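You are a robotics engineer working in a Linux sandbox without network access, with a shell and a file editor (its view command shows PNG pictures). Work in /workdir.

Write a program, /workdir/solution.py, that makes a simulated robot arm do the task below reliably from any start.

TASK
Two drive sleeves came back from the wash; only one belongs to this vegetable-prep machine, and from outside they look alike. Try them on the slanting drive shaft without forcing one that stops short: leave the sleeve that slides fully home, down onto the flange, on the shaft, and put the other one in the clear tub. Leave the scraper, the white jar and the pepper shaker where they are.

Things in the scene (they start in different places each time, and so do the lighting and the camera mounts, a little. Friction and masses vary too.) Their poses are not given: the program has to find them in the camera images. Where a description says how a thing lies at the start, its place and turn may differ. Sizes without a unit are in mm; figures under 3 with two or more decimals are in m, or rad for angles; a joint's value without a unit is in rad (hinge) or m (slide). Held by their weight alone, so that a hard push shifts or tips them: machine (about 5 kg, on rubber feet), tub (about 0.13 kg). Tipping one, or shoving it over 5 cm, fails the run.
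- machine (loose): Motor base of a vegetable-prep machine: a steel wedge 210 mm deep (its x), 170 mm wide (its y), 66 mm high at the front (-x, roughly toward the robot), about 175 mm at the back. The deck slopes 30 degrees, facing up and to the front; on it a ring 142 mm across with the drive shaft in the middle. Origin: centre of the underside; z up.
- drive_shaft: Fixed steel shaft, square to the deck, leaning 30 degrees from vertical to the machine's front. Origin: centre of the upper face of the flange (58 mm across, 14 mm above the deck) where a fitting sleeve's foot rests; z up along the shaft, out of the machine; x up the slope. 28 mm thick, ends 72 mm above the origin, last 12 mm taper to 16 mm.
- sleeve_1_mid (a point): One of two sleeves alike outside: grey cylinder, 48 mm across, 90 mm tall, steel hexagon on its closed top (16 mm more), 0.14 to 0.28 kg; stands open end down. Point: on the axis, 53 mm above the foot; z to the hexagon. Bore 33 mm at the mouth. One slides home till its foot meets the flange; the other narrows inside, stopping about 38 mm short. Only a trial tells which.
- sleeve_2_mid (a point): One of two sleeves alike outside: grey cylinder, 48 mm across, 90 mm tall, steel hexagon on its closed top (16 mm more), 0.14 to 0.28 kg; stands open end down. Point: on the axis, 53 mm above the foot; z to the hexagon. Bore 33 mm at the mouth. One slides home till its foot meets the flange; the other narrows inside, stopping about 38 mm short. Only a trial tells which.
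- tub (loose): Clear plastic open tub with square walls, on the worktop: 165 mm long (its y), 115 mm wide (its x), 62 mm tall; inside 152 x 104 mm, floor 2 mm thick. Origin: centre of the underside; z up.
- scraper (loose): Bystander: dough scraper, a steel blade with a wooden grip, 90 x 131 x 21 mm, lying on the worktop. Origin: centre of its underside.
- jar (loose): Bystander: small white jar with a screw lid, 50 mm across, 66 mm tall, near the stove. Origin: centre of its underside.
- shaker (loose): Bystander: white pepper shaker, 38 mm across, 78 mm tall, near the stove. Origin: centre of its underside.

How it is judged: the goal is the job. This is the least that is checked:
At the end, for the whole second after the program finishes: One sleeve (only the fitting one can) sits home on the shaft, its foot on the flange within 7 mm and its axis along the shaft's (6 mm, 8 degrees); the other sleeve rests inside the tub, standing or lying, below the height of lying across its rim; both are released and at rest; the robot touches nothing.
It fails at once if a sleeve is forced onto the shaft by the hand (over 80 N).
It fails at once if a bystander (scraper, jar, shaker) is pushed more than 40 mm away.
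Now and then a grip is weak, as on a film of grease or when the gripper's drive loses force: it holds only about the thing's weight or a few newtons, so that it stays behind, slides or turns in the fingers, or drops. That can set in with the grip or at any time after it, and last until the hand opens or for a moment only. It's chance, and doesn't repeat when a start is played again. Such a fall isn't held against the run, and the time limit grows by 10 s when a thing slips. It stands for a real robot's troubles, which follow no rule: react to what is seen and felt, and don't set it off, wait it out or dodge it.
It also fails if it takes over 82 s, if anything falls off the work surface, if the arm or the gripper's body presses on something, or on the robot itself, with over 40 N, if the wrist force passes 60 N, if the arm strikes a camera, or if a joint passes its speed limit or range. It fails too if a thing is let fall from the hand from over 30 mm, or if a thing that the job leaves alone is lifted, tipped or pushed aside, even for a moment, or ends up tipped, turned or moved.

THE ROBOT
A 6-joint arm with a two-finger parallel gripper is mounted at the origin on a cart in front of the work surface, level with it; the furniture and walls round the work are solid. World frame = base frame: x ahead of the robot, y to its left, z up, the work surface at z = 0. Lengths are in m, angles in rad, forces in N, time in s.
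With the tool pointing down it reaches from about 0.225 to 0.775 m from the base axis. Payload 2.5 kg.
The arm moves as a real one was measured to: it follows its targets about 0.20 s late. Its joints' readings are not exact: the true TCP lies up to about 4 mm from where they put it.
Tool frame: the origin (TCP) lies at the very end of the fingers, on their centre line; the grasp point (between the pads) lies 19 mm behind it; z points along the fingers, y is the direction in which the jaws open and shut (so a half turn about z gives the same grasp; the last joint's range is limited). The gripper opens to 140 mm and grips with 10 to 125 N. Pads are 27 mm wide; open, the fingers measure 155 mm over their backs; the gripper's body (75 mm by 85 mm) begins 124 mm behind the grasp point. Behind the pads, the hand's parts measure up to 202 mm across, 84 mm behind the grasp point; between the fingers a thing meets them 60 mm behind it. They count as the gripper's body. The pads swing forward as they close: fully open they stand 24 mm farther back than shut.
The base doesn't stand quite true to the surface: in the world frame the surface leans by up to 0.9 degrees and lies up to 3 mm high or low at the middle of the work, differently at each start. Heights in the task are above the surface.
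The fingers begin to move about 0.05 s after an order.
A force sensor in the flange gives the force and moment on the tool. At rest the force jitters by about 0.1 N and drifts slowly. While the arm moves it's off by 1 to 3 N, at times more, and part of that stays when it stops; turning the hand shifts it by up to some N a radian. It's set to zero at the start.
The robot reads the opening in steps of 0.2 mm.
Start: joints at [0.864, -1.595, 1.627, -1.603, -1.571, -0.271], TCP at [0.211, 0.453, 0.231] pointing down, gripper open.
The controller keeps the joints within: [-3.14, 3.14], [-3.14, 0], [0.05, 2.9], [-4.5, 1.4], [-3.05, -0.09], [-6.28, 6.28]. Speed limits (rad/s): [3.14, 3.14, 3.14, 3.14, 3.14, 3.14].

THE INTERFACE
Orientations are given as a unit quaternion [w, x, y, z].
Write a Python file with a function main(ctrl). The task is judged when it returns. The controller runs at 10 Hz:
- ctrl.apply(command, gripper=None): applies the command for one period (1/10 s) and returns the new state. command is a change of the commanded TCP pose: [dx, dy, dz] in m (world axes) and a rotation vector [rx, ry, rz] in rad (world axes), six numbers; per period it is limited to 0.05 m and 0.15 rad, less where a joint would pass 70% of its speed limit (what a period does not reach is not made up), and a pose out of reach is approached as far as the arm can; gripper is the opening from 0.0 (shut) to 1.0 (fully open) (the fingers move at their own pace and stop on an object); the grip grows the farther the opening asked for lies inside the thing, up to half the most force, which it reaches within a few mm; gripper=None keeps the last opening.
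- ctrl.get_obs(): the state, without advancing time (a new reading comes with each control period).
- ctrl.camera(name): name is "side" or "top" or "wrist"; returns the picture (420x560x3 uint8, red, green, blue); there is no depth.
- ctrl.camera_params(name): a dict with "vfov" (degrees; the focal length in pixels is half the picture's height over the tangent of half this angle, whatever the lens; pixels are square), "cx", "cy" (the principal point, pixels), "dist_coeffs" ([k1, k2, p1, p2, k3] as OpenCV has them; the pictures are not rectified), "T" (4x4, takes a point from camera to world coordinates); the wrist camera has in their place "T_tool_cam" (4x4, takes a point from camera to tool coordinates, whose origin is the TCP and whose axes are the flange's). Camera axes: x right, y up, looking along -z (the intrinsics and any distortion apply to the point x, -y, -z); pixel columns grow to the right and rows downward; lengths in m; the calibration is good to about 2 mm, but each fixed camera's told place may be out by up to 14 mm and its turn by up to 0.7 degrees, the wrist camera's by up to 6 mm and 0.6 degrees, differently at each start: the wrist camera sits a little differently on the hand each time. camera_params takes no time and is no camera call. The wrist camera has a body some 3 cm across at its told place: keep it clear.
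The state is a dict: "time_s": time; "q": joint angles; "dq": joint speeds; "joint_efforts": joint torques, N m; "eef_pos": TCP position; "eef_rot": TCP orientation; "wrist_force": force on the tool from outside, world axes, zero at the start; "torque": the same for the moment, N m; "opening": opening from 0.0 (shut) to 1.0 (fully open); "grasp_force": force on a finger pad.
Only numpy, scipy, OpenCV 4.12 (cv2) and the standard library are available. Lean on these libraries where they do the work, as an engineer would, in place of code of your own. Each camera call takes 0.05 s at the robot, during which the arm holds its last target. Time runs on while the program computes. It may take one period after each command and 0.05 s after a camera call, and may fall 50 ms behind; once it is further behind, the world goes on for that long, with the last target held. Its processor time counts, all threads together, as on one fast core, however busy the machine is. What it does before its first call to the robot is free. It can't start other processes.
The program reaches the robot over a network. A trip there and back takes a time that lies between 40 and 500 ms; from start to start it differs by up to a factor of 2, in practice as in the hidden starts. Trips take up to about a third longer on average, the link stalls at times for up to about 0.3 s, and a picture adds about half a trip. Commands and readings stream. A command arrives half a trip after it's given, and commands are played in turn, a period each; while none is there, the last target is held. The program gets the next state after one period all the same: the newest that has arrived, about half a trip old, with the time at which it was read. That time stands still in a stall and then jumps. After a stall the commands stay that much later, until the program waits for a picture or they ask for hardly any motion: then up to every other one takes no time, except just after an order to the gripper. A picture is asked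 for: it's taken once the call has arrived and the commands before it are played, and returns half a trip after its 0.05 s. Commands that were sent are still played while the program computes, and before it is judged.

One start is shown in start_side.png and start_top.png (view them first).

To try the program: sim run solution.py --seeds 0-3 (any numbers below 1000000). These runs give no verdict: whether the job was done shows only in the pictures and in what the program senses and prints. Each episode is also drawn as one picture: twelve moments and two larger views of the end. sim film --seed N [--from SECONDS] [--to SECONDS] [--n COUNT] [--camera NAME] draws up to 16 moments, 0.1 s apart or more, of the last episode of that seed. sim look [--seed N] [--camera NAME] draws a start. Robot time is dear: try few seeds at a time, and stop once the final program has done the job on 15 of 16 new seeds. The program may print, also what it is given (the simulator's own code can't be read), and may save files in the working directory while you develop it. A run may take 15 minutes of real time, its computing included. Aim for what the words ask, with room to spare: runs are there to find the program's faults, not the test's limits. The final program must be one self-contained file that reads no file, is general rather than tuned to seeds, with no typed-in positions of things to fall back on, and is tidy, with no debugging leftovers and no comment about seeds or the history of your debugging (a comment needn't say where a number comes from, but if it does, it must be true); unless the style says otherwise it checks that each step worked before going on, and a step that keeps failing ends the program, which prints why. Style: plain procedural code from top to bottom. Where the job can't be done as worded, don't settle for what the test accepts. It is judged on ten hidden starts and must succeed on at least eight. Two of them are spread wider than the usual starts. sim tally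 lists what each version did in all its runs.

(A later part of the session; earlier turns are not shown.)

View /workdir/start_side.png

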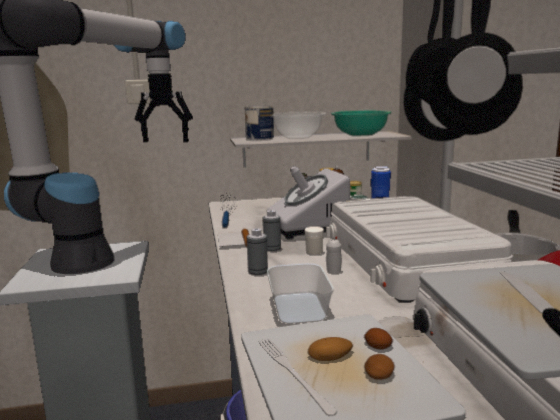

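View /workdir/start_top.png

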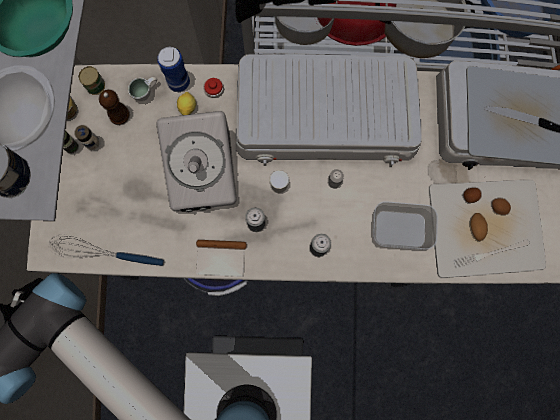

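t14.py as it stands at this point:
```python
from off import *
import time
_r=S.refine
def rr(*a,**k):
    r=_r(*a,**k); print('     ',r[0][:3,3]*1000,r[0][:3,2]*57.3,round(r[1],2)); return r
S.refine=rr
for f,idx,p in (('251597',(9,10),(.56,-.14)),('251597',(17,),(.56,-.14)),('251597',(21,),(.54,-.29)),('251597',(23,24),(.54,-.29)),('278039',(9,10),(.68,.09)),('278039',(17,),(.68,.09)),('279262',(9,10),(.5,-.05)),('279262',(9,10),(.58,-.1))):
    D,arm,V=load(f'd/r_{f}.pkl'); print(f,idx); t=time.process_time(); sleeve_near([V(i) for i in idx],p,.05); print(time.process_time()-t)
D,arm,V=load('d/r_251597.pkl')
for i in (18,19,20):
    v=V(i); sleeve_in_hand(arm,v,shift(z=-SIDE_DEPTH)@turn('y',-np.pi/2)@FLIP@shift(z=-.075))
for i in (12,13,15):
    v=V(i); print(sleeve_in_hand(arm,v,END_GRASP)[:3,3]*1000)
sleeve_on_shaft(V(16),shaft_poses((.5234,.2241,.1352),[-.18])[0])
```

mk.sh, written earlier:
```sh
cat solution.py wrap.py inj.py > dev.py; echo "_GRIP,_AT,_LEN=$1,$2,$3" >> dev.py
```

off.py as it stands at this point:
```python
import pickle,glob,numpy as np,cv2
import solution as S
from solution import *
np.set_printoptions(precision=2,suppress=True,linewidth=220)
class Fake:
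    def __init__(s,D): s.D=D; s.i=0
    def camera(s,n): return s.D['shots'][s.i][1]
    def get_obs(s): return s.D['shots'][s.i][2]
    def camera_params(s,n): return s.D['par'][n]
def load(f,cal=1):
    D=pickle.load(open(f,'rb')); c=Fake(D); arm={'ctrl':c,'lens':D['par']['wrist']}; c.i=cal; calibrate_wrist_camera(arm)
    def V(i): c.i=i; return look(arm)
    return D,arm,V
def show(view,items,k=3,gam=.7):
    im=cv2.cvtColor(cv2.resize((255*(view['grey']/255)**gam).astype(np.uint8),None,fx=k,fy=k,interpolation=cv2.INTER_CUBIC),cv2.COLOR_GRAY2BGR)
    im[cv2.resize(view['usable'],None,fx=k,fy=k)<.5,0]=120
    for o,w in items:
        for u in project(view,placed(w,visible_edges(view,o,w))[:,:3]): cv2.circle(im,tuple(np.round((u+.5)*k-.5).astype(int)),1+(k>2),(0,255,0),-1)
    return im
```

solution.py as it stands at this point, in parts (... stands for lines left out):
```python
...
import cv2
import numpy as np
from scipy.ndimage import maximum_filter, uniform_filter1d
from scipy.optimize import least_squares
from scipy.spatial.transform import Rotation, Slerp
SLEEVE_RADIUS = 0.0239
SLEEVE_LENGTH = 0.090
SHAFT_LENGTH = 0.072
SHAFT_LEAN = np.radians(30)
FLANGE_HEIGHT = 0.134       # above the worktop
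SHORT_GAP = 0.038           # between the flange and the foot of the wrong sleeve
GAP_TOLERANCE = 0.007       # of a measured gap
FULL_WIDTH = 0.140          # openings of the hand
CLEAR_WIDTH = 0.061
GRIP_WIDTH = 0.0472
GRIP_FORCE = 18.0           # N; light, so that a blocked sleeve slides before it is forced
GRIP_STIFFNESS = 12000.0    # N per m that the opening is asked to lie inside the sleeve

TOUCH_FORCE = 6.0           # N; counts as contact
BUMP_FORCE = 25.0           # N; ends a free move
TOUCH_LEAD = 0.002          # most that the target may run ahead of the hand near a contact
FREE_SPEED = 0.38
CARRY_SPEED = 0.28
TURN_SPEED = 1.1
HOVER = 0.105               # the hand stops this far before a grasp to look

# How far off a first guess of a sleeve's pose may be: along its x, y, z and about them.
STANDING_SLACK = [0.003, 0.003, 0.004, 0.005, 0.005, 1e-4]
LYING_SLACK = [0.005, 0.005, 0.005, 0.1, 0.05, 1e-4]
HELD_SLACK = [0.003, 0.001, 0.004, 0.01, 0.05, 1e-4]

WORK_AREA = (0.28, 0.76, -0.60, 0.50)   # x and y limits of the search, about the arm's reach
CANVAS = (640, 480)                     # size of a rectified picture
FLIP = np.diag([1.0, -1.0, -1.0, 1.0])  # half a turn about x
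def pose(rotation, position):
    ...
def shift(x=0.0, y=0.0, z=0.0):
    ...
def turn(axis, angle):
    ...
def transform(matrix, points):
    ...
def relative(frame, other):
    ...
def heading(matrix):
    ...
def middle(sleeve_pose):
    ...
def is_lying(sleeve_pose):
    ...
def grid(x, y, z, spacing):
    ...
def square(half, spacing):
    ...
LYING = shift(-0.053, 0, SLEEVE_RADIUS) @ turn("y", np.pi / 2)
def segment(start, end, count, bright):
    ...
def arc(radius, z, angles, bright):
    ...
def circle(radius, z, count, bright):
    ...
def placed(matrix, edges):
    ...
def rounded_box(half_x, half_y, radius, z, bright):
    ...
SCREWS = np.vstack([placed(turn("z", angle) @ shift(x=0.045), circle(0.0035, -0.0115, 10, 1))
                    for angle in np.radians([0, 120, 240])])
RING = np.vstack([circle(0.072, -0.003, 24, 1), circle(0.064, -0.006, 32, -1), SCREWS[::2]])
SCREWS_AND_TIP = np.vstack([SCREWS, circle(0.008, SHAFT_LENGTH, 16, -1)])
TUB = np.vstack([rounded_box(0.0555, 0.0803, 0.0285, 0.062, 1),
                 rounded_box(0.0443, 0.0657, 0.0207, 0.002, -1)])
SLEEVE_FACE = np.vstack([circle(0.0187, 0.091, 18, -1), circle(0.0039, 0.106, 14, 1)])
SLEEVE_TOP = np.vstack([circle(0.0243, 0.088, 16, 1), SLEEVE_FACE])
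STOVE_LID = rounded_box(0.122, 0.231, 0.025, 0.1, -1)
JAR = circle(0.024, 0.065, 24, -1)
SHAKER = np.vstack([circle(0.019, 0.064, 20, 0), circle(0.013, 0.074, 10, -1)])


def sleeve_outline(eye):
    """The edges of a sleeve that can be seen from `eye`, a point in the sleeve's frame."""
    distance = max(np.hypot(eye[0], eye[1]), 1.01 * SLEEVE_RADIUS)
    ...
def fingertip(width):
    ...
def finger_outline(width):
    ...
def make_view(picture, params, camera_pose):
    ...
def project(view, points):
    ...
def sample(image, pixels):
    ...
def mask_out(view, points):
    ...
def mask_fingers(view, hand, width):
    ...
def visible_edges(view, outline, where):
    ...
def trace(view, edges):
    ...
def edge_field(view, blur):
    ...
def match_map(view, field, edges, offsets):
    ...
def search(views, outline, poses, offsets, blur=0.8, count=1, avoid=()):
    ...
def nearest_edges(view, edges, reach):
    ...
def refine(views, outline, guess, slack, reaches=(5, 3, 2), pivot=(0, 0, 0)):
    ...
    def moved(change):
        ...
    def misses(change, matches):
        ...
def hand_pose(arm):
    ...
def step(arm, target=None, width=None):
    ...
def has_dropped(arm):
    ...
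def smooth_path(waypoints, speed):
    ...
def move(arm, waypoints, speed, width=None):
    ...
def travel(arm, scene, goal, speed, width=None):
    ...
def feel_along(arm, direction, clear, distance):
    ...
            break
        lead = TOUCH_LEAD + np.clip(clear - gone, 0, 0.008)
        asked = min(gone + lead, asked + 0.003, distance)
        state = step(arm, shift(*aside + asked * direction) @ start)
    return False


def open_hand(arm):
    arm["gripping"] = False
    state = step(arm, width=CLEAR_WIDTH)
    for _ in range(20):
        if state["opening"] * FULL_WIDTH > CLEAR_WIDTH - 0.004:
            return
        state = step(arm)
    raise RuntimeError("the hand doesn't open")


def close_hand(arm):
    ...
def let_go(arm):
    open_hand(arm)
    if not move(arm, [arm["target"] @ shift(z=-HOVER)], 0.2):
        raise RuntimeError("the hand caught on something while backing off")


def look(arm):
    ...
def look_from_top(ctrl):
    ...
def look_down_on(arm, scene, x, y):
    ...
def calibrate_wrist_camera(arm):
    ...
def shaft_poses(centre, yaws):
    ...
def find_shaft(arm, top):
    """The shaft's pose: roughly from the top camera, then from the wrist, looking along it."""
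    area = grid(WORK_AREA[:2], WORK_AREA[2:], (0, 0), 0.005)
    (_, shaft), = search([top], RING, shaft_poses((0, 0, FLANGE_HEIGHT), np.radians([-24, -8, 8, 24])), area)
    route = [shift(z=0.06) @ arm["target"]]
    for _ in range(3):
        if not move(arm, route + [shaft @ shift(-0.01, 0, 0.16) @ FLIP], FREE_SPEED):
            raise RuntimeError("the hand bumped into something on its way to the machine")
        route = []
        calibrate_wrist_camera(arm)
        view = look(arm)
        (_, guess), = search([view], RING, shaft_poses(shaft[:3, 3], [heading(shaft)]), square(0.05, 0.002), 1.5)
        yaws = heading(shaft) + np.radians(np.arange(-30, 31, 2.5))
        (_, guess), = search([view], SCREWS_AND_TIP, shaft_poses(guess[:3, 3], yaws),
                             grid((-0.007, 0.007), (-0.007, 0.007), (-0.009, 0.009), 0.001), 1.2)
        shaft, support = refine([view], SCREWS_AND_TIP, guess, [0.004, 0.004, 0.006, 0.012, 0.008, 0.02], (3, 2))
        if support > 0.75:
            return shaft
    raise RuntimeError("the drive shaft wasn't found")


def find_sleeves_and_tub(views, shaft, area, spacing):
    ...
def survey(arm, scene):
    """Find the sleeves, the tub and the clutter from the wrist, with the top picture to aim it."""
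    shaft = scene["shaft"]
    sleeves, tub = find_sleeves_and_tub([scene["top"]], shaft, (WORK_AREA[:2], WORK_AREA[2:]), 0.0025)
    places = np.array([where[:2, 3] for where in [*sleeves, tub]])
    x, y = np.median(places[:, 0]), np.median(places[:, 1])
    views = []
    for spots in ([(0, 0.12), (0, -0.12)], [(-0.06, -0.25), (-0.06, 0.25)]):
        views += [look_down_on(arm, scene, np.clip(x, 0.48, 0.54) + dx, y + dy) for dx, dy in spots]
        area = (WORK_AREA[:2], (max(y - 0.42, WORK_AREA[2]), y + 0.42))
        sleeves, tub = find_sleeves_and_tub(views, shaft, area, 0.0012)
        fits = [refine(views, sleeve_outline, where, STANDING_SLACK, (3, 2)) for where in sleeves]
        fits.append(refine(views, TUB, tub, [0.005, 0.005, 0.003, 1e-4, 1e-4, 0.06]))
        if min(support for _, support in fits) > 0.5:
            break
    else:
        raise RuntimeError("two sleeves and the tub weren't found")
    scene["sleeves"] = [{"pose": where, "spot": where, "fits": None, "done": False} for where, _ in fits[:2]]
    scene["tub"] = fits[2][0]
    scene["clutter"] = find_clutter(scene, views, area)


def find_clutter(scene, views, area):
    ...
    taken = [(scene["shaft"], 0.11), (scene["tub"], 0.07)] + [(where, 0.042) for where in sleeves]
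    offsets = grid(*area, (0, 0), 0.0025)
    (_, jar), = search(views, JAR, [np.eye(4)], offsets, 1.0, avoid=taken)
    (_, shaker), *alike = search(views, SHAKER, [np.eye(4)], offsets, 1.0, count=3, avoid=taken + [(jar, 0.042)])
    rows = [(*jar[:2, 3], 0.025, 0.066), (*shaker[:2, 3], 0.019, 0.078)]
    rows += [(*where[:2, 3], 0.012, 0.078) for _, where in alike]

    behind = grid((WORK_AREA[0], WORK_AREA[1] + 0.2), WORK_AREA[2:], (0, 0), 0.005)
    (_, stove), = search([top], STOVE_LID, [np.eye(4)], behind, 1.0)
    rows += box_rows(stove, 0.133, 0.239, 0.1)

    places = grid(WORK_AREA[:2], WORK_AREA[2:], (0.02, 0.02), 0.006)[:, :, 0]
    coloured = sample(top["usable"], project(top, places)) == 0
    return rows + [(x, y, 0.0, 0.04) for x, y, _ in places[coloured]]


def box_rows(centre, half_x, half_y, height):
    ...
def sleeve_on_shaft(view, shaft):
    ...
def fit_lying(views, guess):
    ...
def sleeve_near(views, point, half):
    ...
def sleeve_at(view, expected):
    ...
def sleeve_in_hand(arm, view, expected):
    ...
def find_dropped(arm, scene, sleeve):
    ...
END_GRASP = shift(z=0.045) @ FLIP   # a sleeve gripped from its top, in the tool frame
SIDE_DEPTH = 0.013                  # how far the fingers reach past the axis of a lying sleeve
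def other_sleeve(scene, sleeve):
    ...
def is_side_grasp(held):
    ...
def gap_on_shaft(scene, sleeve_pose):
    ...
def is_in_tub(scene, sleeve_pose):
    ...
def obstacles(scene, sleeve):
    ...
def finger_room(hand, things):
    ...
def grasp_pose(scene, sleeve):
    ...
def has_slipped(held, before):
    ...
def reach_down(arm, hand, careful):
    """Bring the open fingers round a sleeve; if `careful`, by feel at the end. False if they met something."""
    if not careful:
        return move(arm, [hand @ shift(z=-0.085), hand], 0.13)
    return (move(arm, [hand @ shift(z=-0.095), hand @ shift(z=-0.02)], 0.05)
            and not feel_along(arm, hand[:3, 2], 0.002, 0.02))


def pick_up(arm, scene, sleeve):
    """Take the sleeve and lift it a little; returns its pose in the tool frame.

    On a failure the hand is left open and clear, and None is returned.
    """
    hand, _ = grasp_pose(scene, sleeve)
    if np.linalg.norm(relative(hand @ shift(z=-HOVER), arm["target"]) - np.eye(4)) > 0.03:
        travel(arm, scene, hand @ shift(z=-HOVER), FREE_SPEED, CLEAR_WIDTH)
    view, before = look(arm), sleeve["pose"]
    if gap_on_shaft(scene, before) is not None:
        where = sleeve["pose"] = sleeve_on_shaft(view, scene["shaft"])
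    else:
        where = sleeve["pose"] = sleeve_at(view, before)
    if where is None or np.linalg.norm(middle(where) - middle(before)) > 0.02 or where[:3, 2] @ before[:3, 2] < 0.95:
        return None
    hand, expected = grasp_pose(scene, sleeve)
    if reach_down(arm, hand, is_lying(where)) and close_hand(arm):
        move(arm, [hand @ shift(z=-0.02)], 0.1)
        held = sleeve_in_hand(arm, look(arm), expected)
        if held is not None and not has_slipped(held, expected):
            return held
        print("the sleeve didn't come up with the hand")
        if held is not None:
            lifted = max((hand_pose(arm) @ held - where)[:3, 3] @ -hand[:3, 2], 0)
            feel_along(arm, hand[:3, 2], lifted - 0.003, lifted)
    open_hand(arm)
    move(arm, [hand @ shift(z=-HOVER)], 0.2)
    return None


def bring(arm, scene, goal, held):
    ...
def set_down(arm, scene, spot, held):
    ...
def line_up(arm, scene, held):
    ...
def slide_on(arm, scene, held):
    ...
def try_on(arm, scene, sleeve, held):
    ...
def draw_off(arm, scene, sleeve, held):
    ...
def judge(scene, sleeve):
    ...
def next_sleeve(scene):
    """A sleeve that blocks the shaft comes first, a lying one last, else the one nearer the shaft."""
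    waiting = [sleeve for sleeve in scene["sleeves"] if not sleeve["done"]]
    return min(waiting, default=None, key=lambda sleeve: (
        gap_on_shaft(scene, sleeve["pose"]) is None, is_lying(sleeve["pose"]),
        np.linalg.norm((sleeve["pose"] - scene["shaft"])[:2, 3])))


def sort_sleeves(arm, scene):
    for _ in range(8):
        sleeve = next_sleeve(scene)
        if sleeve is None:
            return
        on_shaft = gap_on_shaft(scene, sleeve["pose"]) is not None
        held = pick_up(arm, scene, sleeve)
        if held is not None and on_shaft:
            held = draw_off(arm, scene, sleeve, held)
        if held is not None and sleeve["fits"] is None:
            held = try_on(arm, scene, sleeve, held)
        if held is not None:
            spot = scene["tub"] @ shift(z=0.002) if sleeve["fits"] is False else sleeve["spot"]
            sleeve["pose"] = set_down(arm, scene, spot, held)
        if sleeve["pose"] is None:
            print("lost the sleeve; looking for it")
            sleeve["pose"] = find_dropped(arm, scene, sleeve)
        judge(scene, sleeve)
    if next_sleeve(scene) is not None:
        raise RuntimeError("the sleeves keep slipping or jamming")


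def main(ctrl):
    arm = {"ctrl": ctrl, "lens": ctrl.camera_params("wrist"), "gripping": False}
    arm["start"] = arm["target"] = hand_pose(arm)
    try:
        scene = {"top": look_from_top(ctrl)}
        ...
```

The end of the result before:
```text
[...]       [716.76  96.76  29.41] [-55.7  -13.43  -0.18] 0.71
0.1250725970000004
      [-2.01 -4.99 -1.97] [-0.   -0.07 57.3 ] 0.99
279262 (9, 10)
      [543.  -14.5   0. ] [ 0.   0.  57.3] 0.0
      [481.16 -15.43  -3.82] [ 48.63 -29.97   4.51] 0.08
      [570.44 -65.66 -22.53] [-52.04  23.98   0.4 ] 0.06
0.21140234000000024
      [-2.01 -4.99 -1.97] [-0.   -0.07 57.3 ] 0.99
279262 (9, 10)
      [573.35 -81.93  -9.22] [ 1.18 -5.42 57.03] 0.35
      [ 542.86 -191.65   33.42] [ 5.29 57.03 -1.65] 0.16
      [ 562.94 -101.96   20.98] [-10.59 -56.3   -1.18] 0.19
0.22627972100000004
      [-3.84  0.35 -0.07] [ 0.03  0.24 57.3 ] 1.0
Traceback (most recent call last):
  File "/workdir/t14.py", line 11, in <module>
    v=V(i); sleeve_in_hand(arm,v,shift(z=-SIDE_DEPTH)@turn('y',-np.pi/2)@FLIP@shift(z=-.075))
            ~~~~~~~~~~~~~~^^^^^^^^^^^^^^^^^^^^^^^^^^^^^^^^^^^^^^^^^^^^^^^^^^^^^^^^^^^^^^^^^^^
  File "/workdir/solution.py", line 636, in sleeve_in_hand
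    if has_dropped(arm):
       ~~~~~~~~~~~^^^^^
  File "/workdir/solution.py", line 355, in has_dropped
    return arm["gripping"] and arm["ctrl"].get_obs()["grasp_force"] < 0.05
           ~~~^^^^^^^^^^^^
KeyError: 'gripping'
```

```bash
cd /workdir; wc -l solution.py; grep -c "^def " solution.py; grep "^def " solution.py | sort | uniq -d; sed -i "s/arm={'ctrl':c,/arm={'gripping':False,'ctrl':c,/" off.py; python3 t14.py | tail -13; sh mk.sh 1 23 4; sim run dev.py --seeds 5,6; for t in 243216 262232; do grep -vE " (search|refine) " d/r_$t.txt | cut -c1-170; done
```

```text
966 solution.py
76
      [ 562.94 -101.96   20.98] [-10.59 -56.3   -1.18] 0.19
0.2500048939999999
      [-3.84  0.35 -0.07] [ 0.03  0.24 57.3 ] 1.0
      [ 517.55 -104.54   43.89] [ 43.16 -37.67   1.12] 0.86
      [ 551.28 -343.65  136.1 ] [-13.32  55.71   1.31] 0.89
      [ 550.85 -342.3    40.26] [-12.92  55.72   3.32] 0.93
      [ 414.34 -249.05   18.34] [-0.3  -0.45 57.3 ] 0.95
[-0.42 -0.47 45.28]
      [462.93 234.94 240.79] [-28.22   5.19  49.6 ] 0.98
[-0.4  -0.53 45.11]
      [522.34 224.97 136.7 ] [-28.23   5.19  49.59] 0.96
[-0.55 -0.56 45.27]
      [521.   225.46 136.15] [-28.31   5.01  49.56] 0.96
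seed 5: ran (69.46 s, 2.3 s of it while the program computed)
  peaks (forces smoothed over 0.04 s; joint_speed as a share of its limit): {'wrist_N': 15.92, 'joint_speed': 0.51}
  printed:
    tag 243216
    INJECT at 14.3667 [490.7 -69.2 182. ]
    lost the sleeve; looking for it
    trial: short
    trial: home
    done: one sleeve is home on the shaft, the other is in the tub
seed 6: ran (81.81 s, 2.33 s of it while the program computed)
  peaks (forces smoothed over 0.04 s; joint_speed as a share of its limit): {'wrist_N': 17.82, 'joint_speed': 0.46}
  printed:
    tag 262232
    INJECT at 14.5917 [598.3  28.  102.8]
    lost the sleeve; looking for it
    trial: short
    stopped: the sleeves keep slipping or jamming
seed 5 drawn, picture: /workdir/pics/film_19_5.png
seed 6 drawn, picture: /workdir/pics/film_19_6.png
2 run
  2.9 #2 find_shaft <[522.6 284.1 136.4] z[-28.4   2.2  49.7]> g0
  8.6 #4 survey None g0[ 597.5  -85.   475.  -345.   647.5 -355.   647.5  -35.   928.    79.   662.  -399. ]
  8.6 #4 grasp_pose (<[ 498.6 -132.3   41.1] z[  0.    0.  -57.3]>, <[ 0.  0. 45.] z[  0.    0.  -57.3]>) g0
 10.5 #5 grasp_pose (<[ 498.4 -130.1   45. ] z[  0.    0.  -57.3]>, <[ 0.  0. 45.] z[  0.    0.  -57.3]>) g0
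 12.4 #5 close_hand True g14
 13.3 #6 sleeve_in_hand <[-0.4 -0.5 45. ] z[  0.4   0.4 -57.3]> g14
 13.3 #6 pick_up <[-0.4 -0.5 45. ] z[  0.4   0.4 -57.3]> g14
 14.7 #7 sleeve_in_hand None g0
 14.7 #7 line_up (None, False) g0
 21.1 #10 sleeve_near <[525.7  10.9  24.4] z[57.2  2.7  0.9]> g0
 21.1 #10 find_dropped <[525.7  10.9  24.4] z[57.2  2.7  0.9]> g0
 21.1 #10 grasp_pose (<[ 440.2 -234.9   41.8] z[  0.    0.  -57.3]>, <[ 0.  0. 45.] z[  0.    0.  -57.3]>) g0
 22.9 #11 grasp_pose (<[ 439.5 -233.3   44. ] z[  0.    0.  -57.3]>, <[ 0.  0. 45.] z[  0.    0.  -57.3]>) g0
 25.2 #11 close_hand True g19
 26.0 #12 sleeve_in_hand <[-0.4 -0.6 45.4] z[ -0.1   0.4 -57.3]> g19
 26.0 #12 pick_up <[-0.4 -0.6 45.4] z[ -0.1   0.4 -57.3]> g19
 29.5 #13 sleeve_in_hand <[-0.3 -0.6 45.2] z[ -0.    0.4 -57.3]> g19
 30.4 #13 line_up (<[-0.3 -0.6 45.2] z[ -0.    0.4 -57.3]>, True) g19
 32.6 #13 feel_along True g19 F[-6.6 -4.1  7.4] hand_in_shaft<[ 0.7 -0.4 84.2] z[  0.   -0.4 -57.3]>
 32.8 #14 sleeve_in_hand <[-0.3 -0.4 45.1] z[ -0.    0.3 -57.3]> g19
 33.9 #14 feel_along True g19 F[-9.5 -4.4 11.2] hand_in_shaft<[ 0.7 -0.4 84. ] z[  0.   -0.4 -57.3]>
 34.3 #15 sleeve_in_hand <[-0.3 -0.4 45.2] z[ -0.1   0.3 -57.3]> g19
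 34.3 #15 slide_on (short, <[-0.3 -0.4 45.2] z[ -0.1   0.3 -57.3]>) g19 F[ 0.3 -2.6  0. ] hand_in_shaft<[ 0.3 -0.5 84.9] z[ -0.   -0.4 -57.3]>
 35.3 #16 sleeve_in_hand <[-0.4 -0.5 45.2] z[ -0.    0.3 -57.3]> g19
 36.5 #17 sleeve_in_hand <[-0.3 -0.5 45.4] z[ -0.1   0.3 -57.3]> g19
 36.5 #17 draw_off <[-0.3 -0.5 45.4] z[ -0.1   0.3 -57.3]> g19
 40.0 #18 sleeve_in_hand <[-0.4 -0.5 45.2] z[  0.1   0.4 -57.3]> g19
 41.6 #19 sleeve_in_hand <[-0.5 -0.5 45.3] z[  0.    0.4 -57.3]> g19
 43.1 #19 feel_along True g20 F[ 1.9 -0.1  9.3] hand_in_shaft<[  52.4 -543.4 -125. ] z[-28.4  -1.2 -49.8]>
 44.8 #20 set_down <[ 573.2 -265.4    1.7] z[-0.1 -0.5 57.3]> g0
 44.8 #20 grasp_pose (<[575.7  13.2  12.2] z[  0.    0.  -57.3]>, <[-50.    0.  -12.3] z[57.3  0.  -0.9]>) g0
 46.7 #21 grasp_pose (<[575.6  13.6  14. ] z[  0.    0.  -57.3]>, <[-50.    0.  -12.5] z[57.3  0.  -0.5]>) g0
 53.1 #21 feel_along False g0 F[ 3.6 -1.3  0.4] hand_in_shaft<[  11.2 -265.6 -142.7] z[-28.5  -0.8 -49.7]>
 53.5 #21 close_hand True g17
 54.6 #22 sleeve_in_hand <[-50.4   0.1 -11.9] z[57.3 -0.  -0.6]> g17
 54.6 #22 pick_up <[-50.4   0.1 -11.9] z[57.3 -0.  -0.6]> g17
 58.8 #23 sleeve_in_hand <[-50.7  -0.  -11.6] z[57.3  0.1 -0.4]> g17
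 59.8 #23 line_up (<[-50.7  -0.  -11.6] z[57.3  0.1 -0.4]>, True) g17
 63.7 #23 feel_along False g17 F[  1.8 -12.2  -4. ] hand_in_shaft<[-5.8 10.3 81.6] z[-28.6  49.6  -0.4]>
 63.9 #24 sleeve_in_hand <[-50.9  -0.1 -12.2] z[57.3  0.2  0.4]> g17
 66.0 #24 feel_along True g17 F[ -3.2 -13.9   9.3] hand_in_shaft<[-5.9 10.3 50.6] z[-28.6  49.6  -0.4]>
 66.2 #25 sleeve_in_hand <[-51.    0.1 -12.2] z[57.3 -0.2  0.8]> g17
 66.2 #25 slide_on (home, <[-51.    0.1 -12.2] z[57.3 -0.2  0.8]>) g17 F[  1.7 -12.8  -2.4] hand_in_shaft<[-5.8 10.2 50.9] z[-28.6  49.6  -0.4]>
 67.8 #26 sleeve_on_shaft <[523.6 282.2 136.3] z[-29.3   3.3  49.1]> g0
  3.0 #2 find_shaft <[617.9 245.  135.9] z[-28.    1.3  50. ]> g0
  8.3 #4 survey None g0[ 577.5 -114.5  550.  -182.   502.5 -507.   527.5  178.   933.    54.   667.  -424. ]
  8.3 #4 grasp_pose (<[600.5  29.   43.3] z[  0.    0.  -57.3]>, <[ 0.  0. 45.] z[  0.    0.  -57.3]>) g0
 10.8 #5 grasp_pose (<[598.3  27.9  49.5] z[  0.    0.  -57.3]>, <[ 0.  0. 45.] z[  0.    0.  -57.3]>) g0
 13.1 #5 close_hand True g18
 14.1 #6 sleeve_in_hand <[-0.1 -0.6 45.3] z[  0.6   0.4 -57.3]> g19
 14.1 #6 pick_up <[-0.1 -0.6 45.3] z[  0.6   0.4 -57.3]> g19
 15.4 #7 sleeve_in_hand None g0
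 15.4 #7 line_up (None, False) g0
 22.0 #10 sleeve_near <[597.9   9.5  27.4] z[ -1.6 -57.3  -0.4]> g0
 22.0 #10 find_dropped <[597.9   9.5  27.4] z[ -1.6 -57.3  -0.4]> g0
 22.0 #10 grasp_pose (<[471.7 -96.1  45.1] z[  0.    0.  -57.3]>, <[ 0.  0. 45.] z[  0.    0.  -57.3]>) g0
 23.4 #11 grasp_pose (<[470.7 -96.2  50.1] z[  0.    0.  -57.3]>, <[ 0.  0. 45.] z[  0.    0.  -57.3]>) g0
 25.3 #11 close_hand True g18
 26.1 #12 sleeve_in_hand <[-0.1 -0.3 45.4] z[  0.5   0.3 -57.3]> g18
 26.1 #12 pick_up <[-0.1 -0.3 45.4] z[  0.5   0.3 -57.3]> g18
 28.9 #13 sleeve_in_hand <[-0.2 -0.3 45.3] z[  0.6   0.3 -57.3]> g18
 29.8 #13 line_up (<[-0.2 -0.3 45.3] z[  0.6   0.3 -57.3]>, True) g18
 32.1 #13 feel_along True g19 F[-8.1 -9.5 13.1] hand_in_shaft<[ 0.1 -0.6 83.9] z[  0.7  -0.4 -57.3]>
 32.2 #14 sleeve_in_hand <[-0.4 -0.1 45.3] z[  0.8   0.2 -57.3]> g18
 33.5 #14 feel_along True g19 F[-3.7 -9.1  8.8] hand_in_shaft<[-0.1 -0.6 84.1] z[  0.7  -0.3 -57.3]>
 33.6 #15 sleeve_in_hand <[-0.3 -0.2 45.4] z[  0.7   0.2 -57.3]> g18
 33.6 #15 slide_on (short, <[-0.3 -0.2 45.4] z[  0.7   0.2 -57.3]>) g18 F[ 1.7 -7.8  3.2] hand_in_shaft<[-0.4 -0.6 84.6] z[  0.6  -0.4 -57.3]>
 34.4 #16 sleeve_in_hand <[-0.2 -0.3 45.3] z[  0.6   0.3 -57.3]> g18
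 35.6 #17 sleeve_in_hand <[-0.2 -0.3 45.3] z[  0.6   0.3 -57.3]> g18
 35.6 #17 draw_off <[-0.2 -0.3 45.3] z[  0.6   0.3 -57.3]> g18
 38.9 #18 sleeve_in_hand <[-0.2 -0.3 45.4] z[  0.6   0.3 -57.3]> g18
 40.4 #19 sleeve_in_hand <[-0.2 -0.3 45.4] z[  0.6   0.3 -57.3]> g18
 41.6 #19 feel_along True g19 F[-0.1 -1.8 15.7] hand_in_shaft<[-148.3 -523.6   -9. ] z[-27.5  -0.8 -50.3]>
 43.5 #20 set_down <[ 462.8 -268.8    7. ] z[ 0.4 -0.2 57.3]> g0
 43.5 #20 grasp_pose (<[596.4 -40.5  14.1] z[  0.    0.  -57.3]>, <[-50.    0.  -13.3] z[57.3  0.   0.4]>) g0
 46.1 #21 grasp_pose (<[597.4 -40.6  15.4] z[  0.    0.  -57.3]>, <[-50.    0.  -13.3] z[57.3  0.   0.4]>) g0
 50.4 #21 feel_along True g5 F[ -9.4 -10.    9.2] hand_in_shaft<[ -56.4 -287.6  -92.6] z[-28.   -0.4 -50. ]>
 51.6 #21 pick_up None g0
 51.6 #21 grasp_pose (<[597.4 -40.6  15.4] z[  0.    0.  -57.3]>, <[-50.    0.  -13.3] z[57.3  0.   0.4]>) g0
 51.8 #22 grasp_pose (<[597.2 -40.8  16.4] z[  0.    0.  -57.3]>, <[-50.    0.  -13.3] z[57.3  0.   0.3]>) g0
 56.1 #22 feel_along True g4 F[ -6.7 -10.3   5.6] hand_in_shaft<[ -56.5 -287.7  -92.5] z[-28.   -0.4 -50. ]>
 57.4 #22 pick_up None g0
 57.4 #22 grasp_pose (<[597.2 -40.8  16.4] z[  0.    0.  -57.3]>, <[-50.    0.  -13.3] z[57.3  0.   0.3]>) g0
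 57.5 #23 grasp_pose (<[597.1 -40.8  16.3] z[  0.    0.  -57.3]>, <[-50.    0.  -13.2] z[57.3  0.   0.2]>) g0
 61.8 #23 feel_along True g5 F[-8.2 -9.7  9.4] hand_in_shaft<[ -56.5 -287.7  -92.7] z[-28.   -0.4 -50. ]>
 63.1 #23 pick_up None g0
 63.1 #23 grasp_pose (<[597.1 -40.8  16.3] z[  0.    0.  -57.3]>, <[-50.    0.  -13.2] z[57.3  0.   0.2]>) g0
 63.2 #24 grasp_pose (<[597.2 -40.8  16.2] z[  0.    0.  -57.3]>, <[-50.    0.  -13.2] z[57.3  0.   0.2]>) g0
 67.5 #24 feel_along True g4 F[-6.6 -9.9  6.2] hand_in_shaft<[ -56.4 -287.7  -92.6] z[-28.   -0.4 -50. ]>
 68.8 #24 pick_up None g0
 68.8 #24 grasp_pose (<[597.2 -40.8  16.2] z[  0.    0.  -57.3]>, <[-50.    0.  -13.2] z[57.3  0.   0.2]>) g0
 69.0 #25 grasp_pose (<[597.2 -40.7  16. ] z[  0.    0.  -57.3]>, <[-50.    0.  -13.2] z[57.3  0.   0.2]>) g0
 73.3 #25 feel_along True g5 F[-7.9 -9.9  8.4] hand_in_shaft<[ -56.5 -287.7  -92.7] z[-28.   -0.4 -50. ]>
 74.6 #25 pick_up None g0
 74.6 #25 grasp_pose (<[597.2 -40.7  16. ] z[  0.    0.  -57.3]>, <[-50.    0.  -13.2] z[57.3  0.   0.2]>) g0
 74.7 #26 grasp_pose (<[597.2 -40.7  16.1] z[  0.    0.  -57.3]>, <[-50.    0.  -13.2] z[57.3  0.   0.2]>) g0
 78.9 #26 feel_along True g4 F[ -6.8 -10.5   6.8] hand_in_shaft<[ -56.4 -287.7  -92.5] z[-28.   -0.4 -50. ]>
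 80.2 #26 pick_up None g0
```

```bash
cd /workdir; cat > t15.py <<'E'
from off import *
def knob(y,r=.019): return np.vstack([segment((-.137,y+r,.05),(-.137,y-r,.05),3,0),segment((-.14,y+.004,.05),(-.16,y+.004,.05),3,0)])
A=rounded_box(0.122, 0.231, 0.025, 0.1, -1); B=rounded_box(0.122, 0.231, 0.025, 0.1, 0)
C=np.vstack([B]+[placed(shift(-.147,y),SHAKER[:20:2]) for y in (.16,-.16)])
for f in sorted(glob.glob('d/r_*.pkl')):
    D,arm,V=load(f); views=[V(3),V(4)]; area=((.28,.76),(-.6,.2)); sh=shift(.57,.25)
    sl,tub=find_sleeves_and_tub(views,sh,area,.0012)
    top=make_view(D['shots'][0][1],D['par']['top'],D['par']['top']['T'])
    (s,e),=search([top],np.vstack([placed(w,SLEEVE_TOP) for w in sl]),[np.eye(4)],square(.04,.001))
    top['projection']=top['projection']@e
    behind = grid((WORK_AREA[0], WORK_AREA[1] + 0.2), WORK_AREA[2:], (0, 0), 0.004)
    print(f,*['%.2f %s'%(s,w[:2,3]*1000) for m in (A,B,C) for vs in ([top],views+[top]) for s,w in search(vs,m,[np.eye(4)],behind,1.)])
E
python3 t15.py
```

```text
d/r_243216.pkl 0.45 [ 796. -160.] 0.28 [ 772. -160.] 0.56 [ 796. -200.] 0.38 [ 776. -200.] 0.46 [ 796. -200.] 0.42 [ 796. -196.]
d/r_248645.pkl 0.50 [ 800. -192.] 0.28 [ 800. -192.] 0.50 [ 800. -192.] 0.31 [ 752. -192.] 0.45 [ 800. -192.] 0.40 [ 796. -192.]
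d/r_251597.pkl 0.52 [ 800. -192.] 0.53 [ 800. -192.] 0.56 [776. 272.] 0.53 [ 796. -188.] 0.45 [ 800. -192.] 0.45 [ 796. -192.]
d/r_251652.pkl 0.49 [ 800. -192.] 0.28 [ 800. -192.] 0.52 [776. 268.] 0.34 [ 776. -192.] 0.49 [ 800. -192.] 0.42 [ 800. -192.]
d/r_262232.pkl 0.42 [ 800. -188.] 0.25 [464. -84.] 0.45 [768. 272.] 0.32 [ 464. -220.] 0.41 [ 800. -188.] 0.37 [ 796. -188.]
d/r_272542.pkl 0.54 [ 800. -192.] 0.30 [ 800. -192.] 0.55 [ 800. -192.] 0.34 [ 464. -180.] 0.48 [ 800. -192.] 0.40 [ 796. -192.]
d/r_278039.pkl 0.47 [ 796. -192.] 0.43 [ 796. -192.] 0.56 [ 796. -196.] 0.49 [ 796. -196.] 0.48 [ 792. -196.] 0.44 [ 796. -196.]
d/r_279262.pkl 0.57 [ 796. -188.] 0.34 [ 796. -188.] 0.57 [ 796. -188.] 0.37 [ 780. -192.] 0.50 [ 796. -188.] 0.43 [ 796. -192.]
```

```bash
cd /workdir; python3 - <<'E'
s=open('solution.py').read()
def rep(a,b):
    global s
    assert s.count(a)==1,(s.count(a),a); s=s.replace(a,b)
def cut(a,b,new):
    global s
    i=s.index(a); j=s.index(b,i); s=s[:i]+new+s[j:]
rep('''STOVE_LID = rounded_box(0.122, 0.231, 0.025, 0.1, -1)
''','''STOVE_KNOBS = [shift(-0.147, 0.16), shift(-0.147, -0.16)]
STOVE = np.vstack([rounded_box(0.122, 0.231, 0.025, 0.1, 0)]
                  + [placed(knob, circle(0.019, 0.064, 10, 0)) for knob in STOVE_KNOBS])
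''')
rep('''WORK_AREA[2:], (0, 0), 0.005)
    (_, stove), = search([top], STOVE_LID, [np.eye(4)], behind, 1.0)
    rows += box_rows(stove, 0.133, 0.239, 0.1)
''','''WORK_AREA[2:], (0, 0), 0.004)
    (_, stove), = search(views, STOVE, [np.eye(4)], behind, 1.0)
    rows += box_rows(stove, 0.133, 0.239, 0.1) + [(*(stove @ knob)[:2, 3], 0.021, 0.075) for knob in STOVE_KNOBS]
''')
cut('''    if reach_down(arm, hand, is_lying''','''    open_hand(arm)
    move(arm, [hand @ shift(z=-HOVER)]''','''    if not reach_down(arm, hand, is_lying(where)):
        print("a finger met something beside the sleeve")
        fingers = transform(hand, np.array([(0, side * CLEAR_WIDTH / 2, 0) for side in (1, -1)]))
        scene["clutter"] += [(x, y, 0.002, z + 0.03) for x, y, z in fingers]
    elif close_hand(arm):
        move(arm, [hand @ shift(z=-0.02)], 0.1)
        held = sleeve_in_hand(arm, look(arm), expected)
        if held is not None and not has_slipped(held, expected):
            return held
        print("the sleeve didn't come up with the hand")
        if held is not None:
            lifted = max((hand_pose(arm) @ held - where)[:3, 3] @ -hand[:3, 2], 0)
            feel_along(arm, hand[:3, 2], lifted - 0.003, lifted)
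''')
rep("hand @ shift(z=-0.02)], 0.05)","hand @ shift(z=-0.02)], 0.06)")
cut('def sort_sleeves','def main','''def sort_sleeves(arm, scene):
    """Try each sleeve and put it where it belongs; one that slips is found and taken up again."""
    while (sleeve := next_sleeve(scene)) is not None:
        sleeve["attempts"] += 1
        if sleeve["attempts"] > MAX_ATTEMPTS:
            raise RuntimeError(f"a sleeve still isn't in its place after {MAX_ATTEMPTS} attempts")
        on_shaft = gap_on_shaft(scene, sleeve["pose"]) is not None
        held = pick_up(arm, scene, sleeve)
        if held is not None and on_shaft:
            held = draw_off(arm, scene, sleeve, held)
        if held is not None and sleeve["fits"] is None:
            held = try_on(arm, scene, sleeve, held)
        if held is not None:
            spot = scene["tub"] @ shift(z=0.002) if sleeve["fits"] is False else sleeve["spot"]
            sleeve["pose"] = set_down(arm, scene, spot, held)
        if sleeve["pose"] is None:
            print("lost the sleeve; looking for it")
            sleeve["pose"] = find_dropped(arm, scene, sleeve)
        judge(scene, sleeve)


''')
rep('''    scene["sleeves"] = [{"pose": where, "spot": where, "fits": None, "done": False} for where, _ in fits[:2]]''','''    scene["sleeves"] = [{"pose": where, "spot": where, "fits": None, "done": False, "attempts": 0}
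                        for where, _ in fits[:2]]''')
rep('''before a grasp to look
''','''before a grasp to look
MAX_ATTEMPTS = 5            # grasps of one sleeve
''')
open('solution.py','w').write(s)
E
cat solution.py wrap.py > dev.py; sim run dev.py --seeds 8-15 | grep -v drawn
```

```text
seed 8: ran (38.19 s, 2.51 s of it while the program computed)
  peaks (forces smoothed over 0.04 s; joint_speed as a share of its limit): {'wrist_N': 16.3, 'joint_speed': 0.39}
  printed:
    tag 248877
    trial: home
    done: one sleeve is home on the shaft, the other is in the tub
seed 9: ran (37.33 s, 2.28 s of it while the program computed)
  peaks (forces smoothed over 0.04 s; joint_speed as a share of its limit): {'wrist_N': 24.58, 'joint_speed': 0.32}
  printed:
    tag 259733
    trial: home
    done: one sleeve is home on the shaft, the other is in the tub
seed 10: ran (37.38 s, 2.85 s of it while the program computed)
  peaks (forces smoothed over 0.04 s; joint_speed as a share of its limit): {'wrist_N': 16.54, 'joint_speed': 0.35}
  printed:
    tag 270499
    trial: home
    done: one sleeve is home on the shaft, the other is in the tub
seed 11: ran (39.16 s, 2.47 s of it while the program computed)
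  peaks (forces smoothed over 0.04 s; joint_speed as a share of its limit): {'wrist_N': 17.45, 'joint_speed': 0.45}
  printed:
    tag 231309
    trial: home
    done: one sleeve is home on the shaft, the other is in the tub
seed 12: ran (50.18 s, 2.54 s of it while the program computed)
  peaks (forces smoothed over 0.04 s; joint_speed as a share of its limit): {'wrist_N': 21.45, 'joint_speed': 0.42}
  printed:
    tag 229272
    trial: short
    trial: home
    done: one sleeve is home on the shaft, the other is in the tub
seed 13: ran (53.13 s, 2.28 s of it while the program computed)
  peaks (forces smoothed over 0.04 s; joint_speed as a share of its limit): {'wrist_N': 15.13, 'joint_speed': 0.4}
  printed:
    tag 278648
    the sleeve didn't come up with the hand
    trial: short
    trial: home
    done: one sleeve is home on the shaft, the other is in the tub
seed 14: ran (49.33 s, 2.22 s of it while the program computed)
  peaks (forces smoothed over 0.04 s; joint_speed as a share of its limit): {'wrist_N': 19.39, 'joint_speed': 0.37}
  printed:
    tag 231802
    trial: short
    trial: home
    done: one sleeve is home on the shaft, the other is in the tub
seed 15: ran (45.78 s, 2.25 s of it while the program computed)
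  peaks (forces smoothed over 0.04 s; joint_speed as a share of its limit): {'wrist_N': 16.72, 'joint_speed': 0.36}
  printed:
    tag 246995
    trial: short
    trial: home
    done: one sleeve is home on the shaft, the other is in the tub
8 run
```

```bash
cd /workdir; cat > chk.py <<'E'
import sys,re,pickle,cv2,numpy as np
from off import *
ims=[]
for t in sys.argv[1:]:
    D=pickle.load(open(f'd/r_{t}.pkl','rb')); L=open(f'd/r_{t}.txt').read().split('\n')
    sup=[(float(re.search(r'>, ([\d.]+)\)',l).group(1)),l.split()[1]) for l in L if ' refine ' in l]
    P=lambda l:np.array(re.search(r'<\[([^\]]*)\] z\[([^\]]*)\]',l).group(1).split(),float)
    Z=lambda l:np.array(re.search(r'<\[([^\]]*)\] z\[([^\]]*)\]',l).group(2).split(),float)/57.3
    sh=[l for l in L if 'find_shaft' in l][0]; on=[l for l in L if 'sleeve_on_shaft <' in l]
    gaps=['%s %.1f'%(re.search(r'\((\w+)',l).group(1),P(l[l.index('hand_in'):])[2]-P(l)[2]) for l in L if 'slide_on' in l and 'None' not in l]
    print(t,'low supports',sorted(sup)[:3],gaps,'final gap',[round(float((P(l)-P(sh))@Z(sh)),1) for l in on])
    first=D['shots'][0][1]; top=D['shots'][-1][1]; side=D['shots'][-2][1]
    ims.append(np.hstack([first[110:310,130:480],top[110:310,130:480],side[140:340,200:400]])[:,:,::-1])
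if len(ims)%2: ims.append(ims[0]*0)
cv2.imwrite('m.png',np.vstack([np.hstack(ims[i:i+2]) for i in range(0,len(ims),2)]))
E
python3 chk.py 248877 259733 270499 231309 229272 278648 231802 246995; grep -B8 -A3 "pick_up None" d/r_278648.txt | cut -c1-140
```

View /workdir/m.png

```text
248877 low supports [(0.898, '#4'), (0.938, '#10'), (0.938, '#15')] ['home 0.6'] final gap [2.7]
259733 low supports [(0.858, '#15'), (0.872, '#4'), (0.898, '#4')] ['home 1.3'] final gap [3.9]
270499 low supports [(0.889, '#4'), (0.912, '#10'), (0.912, '#15')] ['home 1.4'] final gap [2.0]
231309 low supports [(0.898, '#4'), (0.92, '#4'), (0.929, '#11')] ['home 1.8'] final gap [2.4]
229272 low supports [(0.929, '#15'), (0.938, '#14'), (0.947, '#20')] ['short 39.2', 'home 1.5'] final gap [2.7]
278648 low supports [(0.352, '#6'), (0.872, '#4'), (0.912, '#22')] ['short 39.4', 'home 0.7'] final gap [3.2]
231802 low supports [(0.885, '#14'), (0.894, '#20'), (0.898, '#18')] ['short 38.6', 'home 1.0'] final gap [2.3]
246995 low supports [(0.867, '#14'), (0.876, '#5'), (0.881, '#4')] ['short 39.5', 'home 2.0'] final gap [3.9]
 10.1 #5 refine (<[487.3 -10.5   1.9] z[ 0.2 -0.2 57.3]>, 0.920) g0
 10.1 #5 grasp_pose (<[487.3 -10.5  46.9] z[  0.    0.  -57.3]>, <[ 0.  0. 45.] z[  0.    0.  -57.3]>) g0
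 12.0 #5 close_hand True g18
 13.0 #6 refine (<[490.6 -10.4  19.5] z[-2.8 -0.2 57.2]>, 0.352) g7
 13.1 #6 search ((0.612, <[489.4 -10.5   2.7] z[-0.   0.  57.3]>)) g7
 13.1 #6 refine (<[489.  -10.3   2.7] z[ 0.1 -0.1 57.3]>, 0.951) g7
 13.1 #6 sleeve_in_hand <[ 1.6 -0.2 64. ] z[  0.1   0.1 -57.3]> g7
 13.2 #6 feel_along False g7 F[ 2.8  2.6 -0.5] hand_in_shaft<[ -44.6 -300.5  -51. ] z[-28.2  -0.3 -49.9]>
 14.7 #6 pick_up None g0
 14.7 #6 grasp_pose (<[487.3 -10.5  46.9] z[  0.    0.  -57.3]>, <[ 0.  0. 45.] z[  0.    0.  -57.3]>) g0
 14.8 #7 search ((0.657, <[489.3 -10.5   1.9] z[ 0.2 -0.2 57.3]>)) g0
 14.8 #7 refine (<[489.3 -10.1   2.9] z[ 0.1 -0.2 57.3]>, 0.956) g0
```

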